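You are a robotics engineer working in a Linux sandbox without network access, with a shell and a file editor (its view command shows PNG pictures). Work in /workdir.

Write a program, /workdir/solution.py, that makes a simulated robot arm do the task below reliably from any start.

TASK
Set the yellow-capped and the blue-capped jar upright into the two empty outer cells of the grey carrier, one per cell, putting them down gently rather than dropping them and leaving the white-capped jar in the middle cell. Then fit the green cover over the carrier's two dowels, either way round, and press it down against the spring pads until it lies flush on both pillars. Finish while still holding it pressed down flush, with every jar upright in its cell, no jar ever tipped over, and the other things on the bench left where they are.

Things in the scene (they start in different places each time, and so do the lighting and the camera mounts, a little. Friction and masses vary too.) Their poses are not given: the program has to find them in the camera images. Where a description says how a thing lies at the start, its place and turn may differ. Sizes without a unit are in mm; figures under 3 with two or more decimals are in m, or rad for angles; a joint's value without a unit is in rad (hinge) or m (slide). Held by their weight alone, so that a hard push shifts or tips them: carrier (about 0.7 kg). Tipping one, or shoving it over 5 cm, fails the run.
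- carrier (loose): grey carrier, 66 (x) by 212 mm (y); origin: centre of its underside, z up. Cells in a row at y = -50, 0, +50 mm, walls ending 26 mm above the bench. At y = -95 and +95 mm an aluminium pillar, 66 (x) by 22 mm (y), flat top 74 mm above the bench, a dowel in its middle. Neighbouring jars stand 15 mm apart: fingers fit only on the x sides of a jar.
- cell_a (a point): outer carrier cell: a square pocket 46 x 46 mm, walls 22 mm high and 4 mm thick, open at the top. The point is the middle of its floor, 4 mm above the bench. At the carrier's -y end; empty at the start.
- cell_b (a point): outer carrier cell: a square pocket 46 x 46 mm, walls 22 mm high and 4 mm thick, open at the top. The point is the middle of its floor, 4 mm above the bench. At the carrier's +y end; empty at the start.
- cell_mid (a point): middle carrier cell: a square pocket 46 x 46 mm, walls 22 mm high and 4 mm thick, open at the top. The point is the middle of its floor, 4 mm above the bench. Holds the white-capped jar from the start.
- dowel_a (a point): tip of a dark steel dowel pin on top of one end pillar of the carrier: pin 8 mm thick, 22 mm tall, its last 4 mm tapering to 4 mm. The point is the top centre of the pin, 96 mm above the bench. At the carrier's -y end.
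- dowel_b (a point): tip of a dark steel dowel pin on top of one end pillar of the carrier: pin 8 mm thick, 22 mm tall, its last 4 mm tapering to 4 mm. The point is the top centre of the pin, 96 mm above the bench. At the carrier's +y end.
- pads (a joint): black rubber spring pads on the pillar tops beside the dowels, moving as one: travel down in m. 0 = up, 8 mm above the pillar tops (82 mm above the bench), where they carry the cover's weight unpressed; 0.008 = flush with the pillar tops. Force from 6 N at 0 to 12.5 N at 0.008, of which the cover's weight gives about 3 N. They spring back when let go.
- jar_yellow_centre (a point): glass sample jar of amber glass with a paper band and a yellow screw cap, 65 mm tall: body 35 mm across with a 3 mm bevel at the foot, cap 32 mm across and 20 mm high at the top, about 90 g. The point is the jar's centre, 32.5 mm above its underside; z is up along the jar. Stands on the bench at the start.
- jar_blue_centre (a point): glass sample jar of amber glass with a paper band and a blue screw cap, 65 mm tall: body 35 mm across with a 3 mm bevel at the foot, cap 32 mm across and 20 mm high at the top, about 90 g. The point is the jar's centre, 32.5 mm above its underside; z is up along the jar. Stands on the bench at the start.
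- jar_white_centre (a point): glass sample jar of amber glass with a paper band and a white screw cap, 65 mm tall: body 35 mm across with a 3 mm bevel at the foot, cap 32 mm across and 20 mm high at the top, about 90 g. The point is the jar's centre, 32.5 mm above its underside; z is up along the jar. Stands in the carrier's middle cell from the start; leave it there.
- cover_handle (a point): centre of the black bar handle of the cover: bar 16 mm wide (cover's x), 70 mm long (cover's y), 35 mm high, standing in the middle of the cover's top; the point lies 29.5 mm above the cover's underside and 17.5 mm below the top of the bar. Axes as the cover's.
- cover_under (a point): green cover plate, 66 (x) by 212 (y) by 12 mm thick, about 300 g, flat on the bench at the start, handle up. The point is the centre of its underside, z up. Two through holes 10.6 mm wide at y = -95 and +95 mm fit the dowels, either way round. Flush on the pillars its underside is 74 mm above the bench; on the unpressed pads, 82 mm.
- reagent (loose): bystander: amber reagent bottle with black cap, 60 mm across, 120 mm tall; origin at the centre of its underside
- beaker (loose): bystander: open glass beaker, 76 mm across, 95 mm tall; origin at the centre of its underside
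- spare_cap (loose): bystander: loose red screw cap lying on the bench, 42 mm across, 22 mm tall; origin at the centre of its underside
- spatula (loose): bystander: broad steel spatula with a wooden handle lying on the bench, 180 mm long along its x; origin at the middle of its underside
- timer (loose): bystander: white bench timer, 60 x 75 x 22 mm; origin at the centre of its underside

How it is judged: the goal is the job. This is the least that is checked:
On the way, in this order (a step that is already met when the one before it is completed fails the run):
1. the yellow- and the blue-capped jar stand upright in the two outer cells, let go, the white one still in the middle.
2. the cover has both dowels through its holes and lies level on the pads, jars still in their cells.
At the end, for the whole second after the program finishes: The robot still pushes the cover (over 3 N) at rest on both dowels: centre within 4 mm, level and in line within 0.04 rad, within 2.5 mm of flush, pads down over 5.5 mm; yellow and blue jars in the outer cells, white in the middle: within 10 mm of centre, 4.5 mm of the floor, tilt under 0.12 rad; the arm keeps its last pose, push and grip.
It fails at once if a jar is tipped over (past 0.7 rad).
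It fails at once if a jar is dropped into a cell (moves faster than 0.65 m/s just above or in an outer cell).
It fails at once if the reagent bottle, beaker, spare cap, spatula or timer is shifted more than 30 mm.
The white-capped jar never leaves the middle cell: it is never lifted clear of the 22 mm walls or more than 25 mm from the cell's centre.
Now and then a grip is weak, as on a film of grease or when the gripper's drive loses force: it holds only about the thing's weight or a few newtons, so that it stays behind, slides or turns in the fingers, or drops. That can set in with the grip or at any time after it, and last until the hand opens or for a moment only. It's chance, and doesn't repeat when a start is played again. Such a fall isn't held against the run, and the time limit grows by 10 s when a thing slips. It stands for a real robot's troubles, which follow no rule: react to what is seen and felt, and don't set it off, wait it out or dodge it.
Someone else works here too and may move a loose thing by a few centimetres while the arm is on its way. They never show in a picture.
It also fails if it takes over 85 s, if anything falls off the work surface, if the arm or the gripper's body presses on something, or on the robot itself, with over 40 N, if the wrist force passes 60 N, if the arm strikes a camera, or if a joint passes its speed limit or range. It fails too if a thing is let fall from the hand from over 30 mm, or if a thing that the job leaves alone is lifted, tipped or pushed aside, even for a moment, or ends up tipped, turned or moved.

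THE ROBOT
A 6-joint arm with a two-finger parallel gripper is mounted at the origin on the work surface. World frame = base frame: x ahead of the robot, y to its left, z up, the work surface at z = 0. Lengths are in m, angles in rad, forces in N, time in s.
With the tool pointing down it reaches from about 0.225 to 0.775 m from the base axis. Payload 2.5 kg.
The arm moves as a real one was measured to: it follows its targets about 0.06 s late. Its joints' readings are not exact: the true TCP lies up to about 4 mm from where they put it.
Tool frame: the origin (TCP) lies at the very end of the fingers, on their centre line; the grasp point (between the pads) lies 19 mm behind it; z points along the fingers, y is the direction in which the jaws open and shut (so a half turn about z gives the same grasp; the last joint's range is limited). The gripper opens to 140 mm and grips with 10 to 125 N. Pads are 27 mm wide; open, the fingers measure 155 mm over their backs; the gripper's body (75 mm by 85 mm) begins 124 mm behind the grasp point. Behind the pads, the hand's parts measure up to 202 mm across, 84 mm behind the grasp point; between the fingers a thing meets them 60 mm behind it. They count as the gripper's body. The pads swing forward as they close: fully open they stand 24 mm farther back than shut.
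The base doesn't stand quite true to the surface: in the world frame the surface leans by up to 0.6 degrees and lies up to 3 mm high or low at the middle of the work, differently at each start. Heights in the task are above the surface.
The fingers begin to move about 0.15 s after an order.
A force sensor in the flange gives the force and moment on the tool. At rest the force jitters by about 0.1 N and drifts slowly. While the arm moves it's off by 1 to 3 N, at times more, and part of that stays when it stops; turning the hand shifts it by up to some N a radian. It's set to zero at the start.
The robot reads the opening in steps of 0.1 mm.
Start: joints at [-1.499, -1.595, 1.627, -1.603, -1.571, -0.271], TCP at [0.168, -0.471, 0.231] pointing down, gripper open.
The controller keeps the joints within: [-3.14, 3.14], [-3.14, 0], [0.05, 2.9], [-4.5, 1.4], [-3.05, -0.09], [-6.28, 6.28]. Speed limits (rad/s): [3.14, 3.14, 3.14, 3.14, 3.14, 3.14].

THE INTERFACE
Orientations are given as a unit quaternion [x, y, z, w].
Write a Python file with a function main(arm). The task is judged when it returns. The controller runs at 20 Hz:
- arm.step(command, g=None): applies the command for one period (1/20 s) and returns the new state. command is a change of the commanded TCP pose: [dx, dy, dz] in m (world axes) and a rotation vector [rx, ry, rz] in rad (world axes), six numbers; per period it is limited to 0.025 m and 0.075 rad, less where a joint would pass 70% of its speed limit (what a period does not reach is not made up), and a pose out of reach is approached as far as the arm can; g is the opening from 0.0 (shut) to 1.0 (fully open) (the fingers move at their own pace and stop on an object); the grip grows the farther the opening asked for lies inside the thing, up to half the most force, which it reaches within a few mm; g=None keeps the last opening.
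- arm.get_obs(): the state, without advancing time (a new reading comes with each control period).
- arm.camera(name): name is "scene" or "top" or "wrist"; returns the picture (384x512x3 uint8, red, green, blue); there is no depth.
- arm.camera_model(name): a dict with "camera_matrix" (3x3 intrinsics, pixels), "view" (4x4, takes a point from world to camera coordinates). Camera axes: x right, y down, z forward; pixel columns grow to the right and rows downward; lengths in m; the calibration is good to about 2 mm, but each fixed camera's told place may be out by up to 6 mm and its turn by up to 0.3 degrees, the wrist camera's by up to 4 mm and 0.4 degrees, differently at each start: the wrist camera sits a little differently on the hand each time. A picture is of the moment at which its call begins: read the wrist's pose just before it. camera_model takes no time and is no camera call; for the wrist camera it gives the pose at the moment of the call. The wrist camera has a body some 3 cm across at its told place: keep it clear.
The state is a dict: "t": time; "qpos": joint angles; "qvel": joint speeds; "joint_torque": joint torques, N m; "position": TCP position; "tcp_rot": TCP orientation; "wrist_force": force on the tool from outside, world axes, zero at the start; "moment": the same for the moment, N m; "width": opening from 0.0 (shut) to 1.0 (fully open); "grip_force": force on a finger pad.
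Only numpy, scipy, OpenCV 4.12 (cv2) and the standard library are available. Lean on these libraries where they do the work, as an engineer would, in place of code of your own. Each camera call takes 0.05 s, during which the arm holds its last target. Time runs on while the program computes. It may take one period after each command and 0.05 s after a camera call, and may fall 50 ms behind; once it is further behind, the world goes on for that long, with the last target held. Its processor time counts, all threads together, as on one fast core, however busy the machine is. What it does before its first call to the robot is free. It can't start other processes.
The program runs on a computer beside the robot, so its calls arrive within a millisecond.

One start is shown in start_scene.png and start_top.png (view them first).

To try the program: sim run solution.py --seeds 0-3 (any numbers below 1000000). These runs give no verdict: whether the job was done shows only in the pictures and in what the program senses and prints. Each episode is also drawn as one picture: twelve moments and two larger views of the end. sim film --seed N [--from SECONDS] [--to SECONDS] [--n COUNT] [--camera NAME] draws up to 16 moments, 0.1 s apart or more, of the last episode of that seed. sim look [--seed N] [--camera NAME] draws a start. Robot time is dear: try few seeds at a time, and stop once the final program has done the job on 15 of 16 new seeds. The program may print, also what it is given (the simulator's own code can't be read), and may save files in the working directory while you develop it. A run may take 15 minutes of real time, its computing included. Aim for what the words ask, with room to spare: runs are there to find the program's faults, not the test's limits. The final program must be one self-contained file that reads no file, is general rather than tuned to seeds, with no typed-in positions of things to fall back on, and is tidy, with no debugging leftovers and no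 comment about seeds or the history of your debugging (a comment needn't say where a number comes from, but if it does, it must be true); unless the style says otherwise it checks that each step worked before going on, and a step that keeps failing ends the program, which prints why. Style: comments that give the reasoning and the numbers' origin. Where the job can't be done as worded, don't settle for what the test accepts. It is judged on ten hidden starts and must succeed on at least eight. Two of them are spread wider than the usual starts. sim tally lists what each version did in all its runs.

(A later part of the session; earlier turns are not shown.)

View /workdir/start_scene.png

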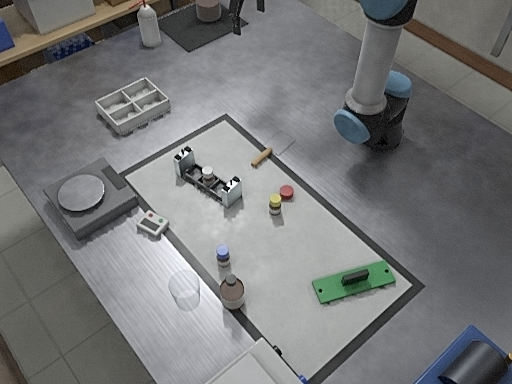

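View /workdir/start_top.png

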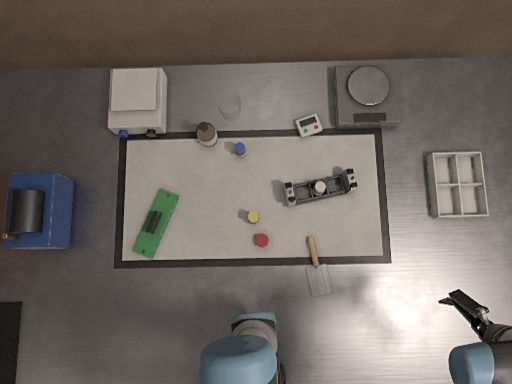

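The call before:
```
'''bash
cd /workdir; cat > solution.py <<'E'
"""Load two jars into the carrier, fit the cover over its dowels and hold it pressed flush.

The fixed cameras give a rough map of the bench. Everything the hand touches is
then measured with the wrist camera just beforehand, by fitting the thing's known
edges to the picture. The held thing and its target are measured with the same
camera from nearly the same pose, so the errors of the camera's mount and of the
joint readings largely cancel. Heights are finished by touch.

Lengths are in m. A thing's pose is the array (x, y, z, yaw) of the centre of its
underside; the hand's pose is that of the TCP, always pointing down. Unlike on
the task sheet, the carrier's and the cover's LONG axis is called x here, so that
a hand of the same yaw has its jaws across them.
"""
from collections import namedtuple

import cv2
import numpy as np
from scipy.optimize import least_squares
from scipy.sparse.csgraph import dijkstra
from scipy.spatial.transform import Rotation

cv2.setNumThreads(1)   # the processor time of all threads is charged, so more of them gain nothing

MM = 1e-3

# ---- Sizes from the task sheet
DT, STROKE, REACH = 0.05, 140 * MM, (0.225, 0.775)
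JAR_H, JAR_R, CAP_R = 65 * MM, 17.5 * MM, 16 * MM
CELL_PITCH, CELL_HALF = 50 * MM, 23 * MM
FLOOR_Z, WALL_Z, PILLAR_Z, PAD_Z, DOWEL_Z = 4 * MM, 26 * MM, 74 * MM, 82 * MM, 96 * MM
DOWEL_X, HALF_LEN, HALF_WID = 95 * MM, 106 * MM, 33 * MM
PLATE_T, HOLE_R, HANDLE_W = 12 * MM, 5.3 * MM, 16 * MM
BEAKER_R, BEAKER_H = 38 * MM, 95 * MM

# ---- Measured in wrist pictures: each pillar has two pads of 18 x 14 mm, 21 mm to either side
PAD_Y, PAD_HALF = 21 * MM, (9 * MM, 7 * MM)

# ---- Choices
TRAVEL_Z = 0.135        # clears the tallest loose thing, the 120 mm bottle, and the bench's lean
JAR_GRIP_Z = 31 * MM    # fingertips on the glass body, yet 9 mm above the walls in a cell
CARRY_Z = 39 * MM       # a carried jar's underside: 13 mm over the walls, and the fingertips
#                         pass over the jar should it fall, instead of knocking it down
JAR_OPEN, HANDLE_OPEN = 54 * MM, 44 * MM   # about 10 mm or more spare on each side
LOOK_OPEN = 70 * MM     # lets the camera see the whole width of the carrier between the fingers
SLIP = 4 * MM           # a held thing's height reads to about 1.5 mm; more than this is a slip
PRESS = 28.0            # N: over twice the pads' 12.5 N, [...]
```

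```text
seed 9: ran (53.38 s, 0.63 s of it while the program computed)
  peaks (forces smoothed over 0.04 s; joint_speed as a share of its limit): {'wrist_N': 26.62, 'joint_speed': 0.63}; upsets: ['jar_yellow was moved 22 mm at 4.8 s']
  printed:
    36.1 s, fitting the cover: the grip is weak
    52.0 s: holding the cover down with 28 N, -0.6 mm from flush, 0.2 mm out of line, bearing +3 mm from its middle
    d/r_0064475
seed 10: ran (49.27 s, 0.57 s of it while the program computed)
  peaks (forces smoothed over 0.04 s; joint_speed as a share of its limit): {'wrist_N': 26.13, 'joint_speed': 0.52}
  printed:
    47.9 s: holding the cover down with 29 N, -0.6 mm from flush, 0.4 mm out of line, bearing -1 mm from its middle
    d/r_0067469
seed 9 drawn, picture: /workdir/pics/film_21_9.png
seed 10 drawn, picture: /workdir/pics/film_21_10.png
2 run
0.00 {'bottle': [0.76, 0.163, 0.0], 'yellow': [0.477, 0.022, 0.0], 'blue': [0.709, 0.127, 0.0], 'spare cap': [0.357, -0.068, 0.0], 'cover': [0.582, 0.288, 2.825], 'carrier': [0.493, -0.284, 1.29], 'beaker': [0.776, 0.033, 0.0], 'beaker, second guess': [0.107, 0.297, 0.0], 'timer': [0.748, -0.13, 0.0]}
2.12 see_carrier [ 0.4963 -0.281  -0.0013  1.2908] {'score': 0.94, 'agree': [190, 183, 190, 190]}
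3.82 see_carrier [ 0.4933 -0.2858 -0.0018  1.2906] {'score': 0.93, 'agree': [142, 180, 179, 176]}
3.82 shift [0.0019 0.0035 0.    ]
5.22 see_jar [ 0.4792  0.0243 -0.0018  0.    ] {'score': 0.33, 'agree': [180, 179, 176, 72]}
6.47 see_jar [ 0.4792  0.024  -0.0018  0.    ] {'score': 0.32, 'agree': [179, 176, 72, 66]}
8.37   held [ -0.641  -0.    -31.   ] 0.0000 0.0000 16
8.37 route [[0.479, 0.024], [0.425, -0.212]]
9.12   held [ -0.641   -0.     -31.5463] 0.0000 0.0000 17
11.32   held [ -0.641   -0.     -31.2341] 0.0000 0.0000 17
11.32 see_carrier [ 0.4968 -0.2855 -0.0018  1.2818] {'score': 0.9, 'agree': [90, 90, 90, 90]}
12.57   held [ -0.641   -0.     -30.9237] 0.0000 0.0000 17
12.57 see_carrier [ 0.4964 -0.2854 -0.0018  1.2867] {'score': 0.91, 'agree': [79, 56, 55, 79]}
14.32 touch 0.0326 3.4629
16.32 see_carrier [ 0.497  -0.285  -0.0018  1.2901] {'score': 0.92, 'agree': [153, 153, 165, 154]}
16.32 see_jar [ 0.5116 -0.2365  0.0022  0.    ] {'score': 0.33, 'agree': [153, 165, 154, 71]}
16.32 CELL True [ 0.6043 -0.6234  0.    ]
18.67 see_jar [ 0.7089  0.1284 -0.0018  0.    ] {'score': 0.34, 'agree': [165, 154, 71, 62]}
19.92 see_jar [ 0.7095  0.1285 -0.0018  0.    ] {'score': 0.3, 'agree': [154, 71, 62, 42]}
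21.82   held [ -0.2755  -0.     -31.    ] 0.0000 0.0000 15
21.82 route [[0.709, 0.128], [0.693, 0.095], [0.57, -0.358]]
22.57   held [ -0.2755  -0.     -33.0268] 0.0000 0.0000 16
26.52   held [ -0.2755   0.     -32.9795] 0.0000 0.0000 17
26.52 see_carrier [ 0.496  -0.2854 -0.0018  1.2941] {'score': 0.8, 'agree': [85, 84, 85, 85]}
27.77   held [ -0.2755  -0.     -32.1442] 0.0000 0.0000 17
27.77 see_carrier [ 0.4964 -0.2856 -0.0018  1.2899] {'score': 0.81, 'agree': [82, 79, 59, 48]}
29.57 touch 0.0334 3.0686
31.57 see_carrier [ 0.497  -0.2849 -0.0012  1.2922] {'score': 0.92, 'agree': [177, 178, 129, 176]}
31.57 see_jar [ 0.4834 -0.3321  0.0028  0.    ] {'score': 0.26, 'agree': [178, 129, 176, 72]}
31.57 CELL True [-0.8133 -0.0421  0.    ]
33.62 see_cover [ 0.5833  0.2897 -0.0003  2.8424] {'score': 1.0, 'agree': [129, 176, 72, 205]}
35.02 see_cover [ 0.5832  0.2894 -0.0012  2.8431] {'score': 1.0, 'agree': [176, 72, 205, 121]}
36.37 touch 0.0151 11.4140
37.12 see_cover [ 0.5837  0.29   -0.0008  2.8441] {'score': 1.0, 'agree': [72, 205, 121, 106]}
37.12   held [ -0.2709  -0.4515 -16.3215] 0.0016 0.0000 106
37.77 see_cover [0.5833 0.2899 0.0185 2.8434] {'score': 0.99, 'agree': [205, 121, 106, 104]}
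37.77   held [ -0.2183  -0.3302 -15.814 ] 0.0005 -0.0005 104
41.67 see_cover [ 0.3779 -0.2821  0.1328  1.2929] {'score': 0.99, 'agree': [106, 104, 104, 104]}
41.67   held [ -0.4755  -0.0853 -15.814 ] 0.0015 -0.0005 102
41.67 see_carrier [ 0.4977 -0.2854 -0.0012  1.2881] {'score': 0.78, 'agree': [147, 147, 147, 147]}
42.72 see_cover [ 0.498  -0.2851  0.1324  1.288 ] {'score': 0.99, 'agree': [147, 147, 147, 104]}
42.72   held [ -0.3301  -0.2585 -15.814 ] 0.0001 -0.0005 103
44.92 push 12 False -0.4000 [-0.7658 -0.4053  0.8401]
45.32 push 4 True 4.0000 [-1.0444  2.1759  7.1808]
45.52 see_cover [ 0.4976 -0.2853  0.0789  1.289 ] {'score': 0.99, 'agree': [147, 104, 103, 105]}
45.52   held [ -0.3254  -0.1997 -15.814 ] 0.0005 -0.0005 105
47.62 push 28.0000 True 6.3500 [-3.2426  3.2398 29.0309]
47.92 see_cover [ 0.4975 -0.2851  0.0713  1.2888] {'score': 0.99, 'agree': [103, 105, 105, 103]}
0.00 {'bottle': [0.788, 0.22, 0.0], 'yellow': [0.627, -0.006, 0.0], 'blue': [0.452, 0.089, 0.0], 'spare cap': [0.394, -0.026, 0.0], 'cover': [0.536, 0.296, 3.025], 'carrier': [0.467, -0.24, 1.8], 'beaker': [0.767, 0.081, 0.0], 'beaker, second guess': [0.293, 0.027, 0.0], 'timer': [0.755, -0.137, 0.0]}
2.28 see_carrier [ 0.4661 -0.2441  0.002   1.7916] {'score': 0.94, 'agree': [212, 212, 210, 212]}
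3.98 see_carrier [ 0.4658 -0.2413  0.0019  1.7942] {'score': 0.89, 'agree': [181, 180, 178, 112]}
3.98 shift [-0.0012 -0.0016  0.    ]
5.33 see_jar [ 0.6046 -0.014   0.0019  0.    ] {'score': 0.17, 'agree': [180, 178, 112, 70]}
6.58 see_jar [ 0.6043 -0.0143  0.0019  0.    ] {'score': 0.18, 'agree': [178, 112, 70, 45]}
8.48   held [ -0.5249  -0.     -31.    ] 0.0000 0.0000 17
8.48 route [[0.605, -0.014], [0.541, -0.174]]
9.23   held [ -0.5249  -0.     -32.0833] 0.0000 0.0000 17
10.93   held [ -0.5249  -0.     -31.9614] 0.0000 0.0000 17
10.93 see_carrier [ 0.4644 -0.2431  0.0019  1.7958] {'score': 0.75, 'agree': [70, 70, 70, 70]}
12.18   held [ -0.5249  -0.     -31.2576] 0.0000 0.0000 17
12.18 see_carrier [ 0.4639 -0.2432  0.0019  1.7936] {'score': 0.9, 'agree': [80, 80, 67, 80]}
13.73 touch 0.0390 5.9105
15.73 see_carrier [ 0.4644 -0.2429  0.0016  1.7937] {'score': 0.88, 'agree': [182, 182, 180, 181]}
15.73 see_jar [ 0.4541 -0.1943  0.0056  0.    ] {'score': 0.19, 'agree': [182, 180, 181, 72]}
15.73 CELL True [-0.3532 -0.7305  0.    ]
18.63 see_jar [0.447  0.0885 0.0016 0.    ] {'score': 0.28, 'agree': [180, 181, 72, 43]}
19.83 see_jar [0.448  0.0889 0.0016 0.    ] {'score': 0.26, 'agree': [181, 72, 43, 31]}
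21.73   held [  1.3307   0.     -31.    ] 0.0000 0.0000 16
21.73 route [[0.447, 0.089], [0.555, -0.222], [0.563, -0.272]]
22.48   held [  1.3307   0.     -31.1475] 0.0000 0.0000 17
25.58   held [  1.3307   0.     -31.4655] 0.0000 0.0000 17
25.58 see_carrier [ 0.464  -0.2425  0.0016  1.7929] {'score': 0.86, 'agree': [85, 85, 86, 85]}
26.83   held [  1.3307   0.     -30.3344] 0.0000 0.0000 17
26.83 see_carrier [ 0.4642 -0.2427  0.0016  1.7931] {'score': 0.91, 'agree': [80, 58, 57, 65]}
28.33 touch 0.0384 6.4814
30.33 see_carrier [ 0.4646 -0.2425  0.0019  1.794 ] {'score': 0.95, 'agree': [160, 159, 118, 159]}
30.33 see_jar [ 0.4756 -0.2895  0.0059  0.    ] {'score': 0.28, 'agree': [159, 118, 159, 72]}
30.33 CELL True [-1.7378  0.3837  0.    ]
32.28 see_cover [ 0.5281  0.2999 -0.0011  3.0315] {'score': 1.0, 'agree': [118, 159, 72, 206]}
33.68 see_cover [ 0.5285  0.2993 -0.0016  3.0328] {'score': 1.0, 'agree': [159, 72, 206, 124]}
35.33 touch 0.0107 7.8822
37.93 see_cover [ 0.5285  0.3005 -0.0013  3.0319] {'score': 1.0, 'agree': [72, 206, 124, 205]}
39.33 see_cover [ 0.5289  0.3    -0.0017  3.0327] {'score': 1.0, 'agree': [206, 124, 205, 124]}
40.98 touch 0.0107 7.9876
41.73 see_cover [ 0.5297  0.3001 -0.0008 -3.2518] {'score': 0.95, 'agree': [124, 205, 124, 104]}
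41.73   held [ -1.2214   0.222  -11.8997] -0.0005 0.0000 104
42.38 see_cover [ 0.5293  0.3     0.0186 -3.252 ] {'score': 0.94, 'agree': [205, 124, 104, 104]}
42.38   held [ -0.8677   0.3591 -12.3876] -0.0006 0.0005 105
46.33 see_cover [ 0.359  -0.2972  0.1363 -4.4879] {'score': 0.95, 'agree': [104, 104, 105, 107]}
46.33   held [ -0.8692   0.3222 -12.3876] 0.0013 0.0005 107
46.33 see_carrier [ 0.4651 -0.2437  0.0019  1.7918] {'score': 0.83, 'agree': [118, 123, 121, 125]}
47.38 see_cover [ 0.4651 -0.2436  0.1358 -4.4926] {'score': 0.95, 'agree': [123, 121, 125, 103]}
47.38   held [ -0.892    0.2876 -12.3876] -0.0005 0.0005 103
49.58 push 12 False -0.4000 [-0.0585 -0.2462  0.5443]
49.98 push 4 True 4.0000 [-1.8061  2.853   6.2182]
50.18 see_cover [ 0.4651 -0.2439  0.0821 -4.4909] {'score': 0.95, 'agree': [125, 103, 103, 104]}
50.18   held [ -1.1493   0.2579 -12.3876] -0.0002 0.0005 102
51.73 push 28.0000 True 6.5000 [-3.743   3.4061 28.1775]
52.03 see_cover [ 0.4649 -0.2439  0.0745 -4.4913] {'score': 0.97, 'agree': [103, 104, 102, 96]}
```

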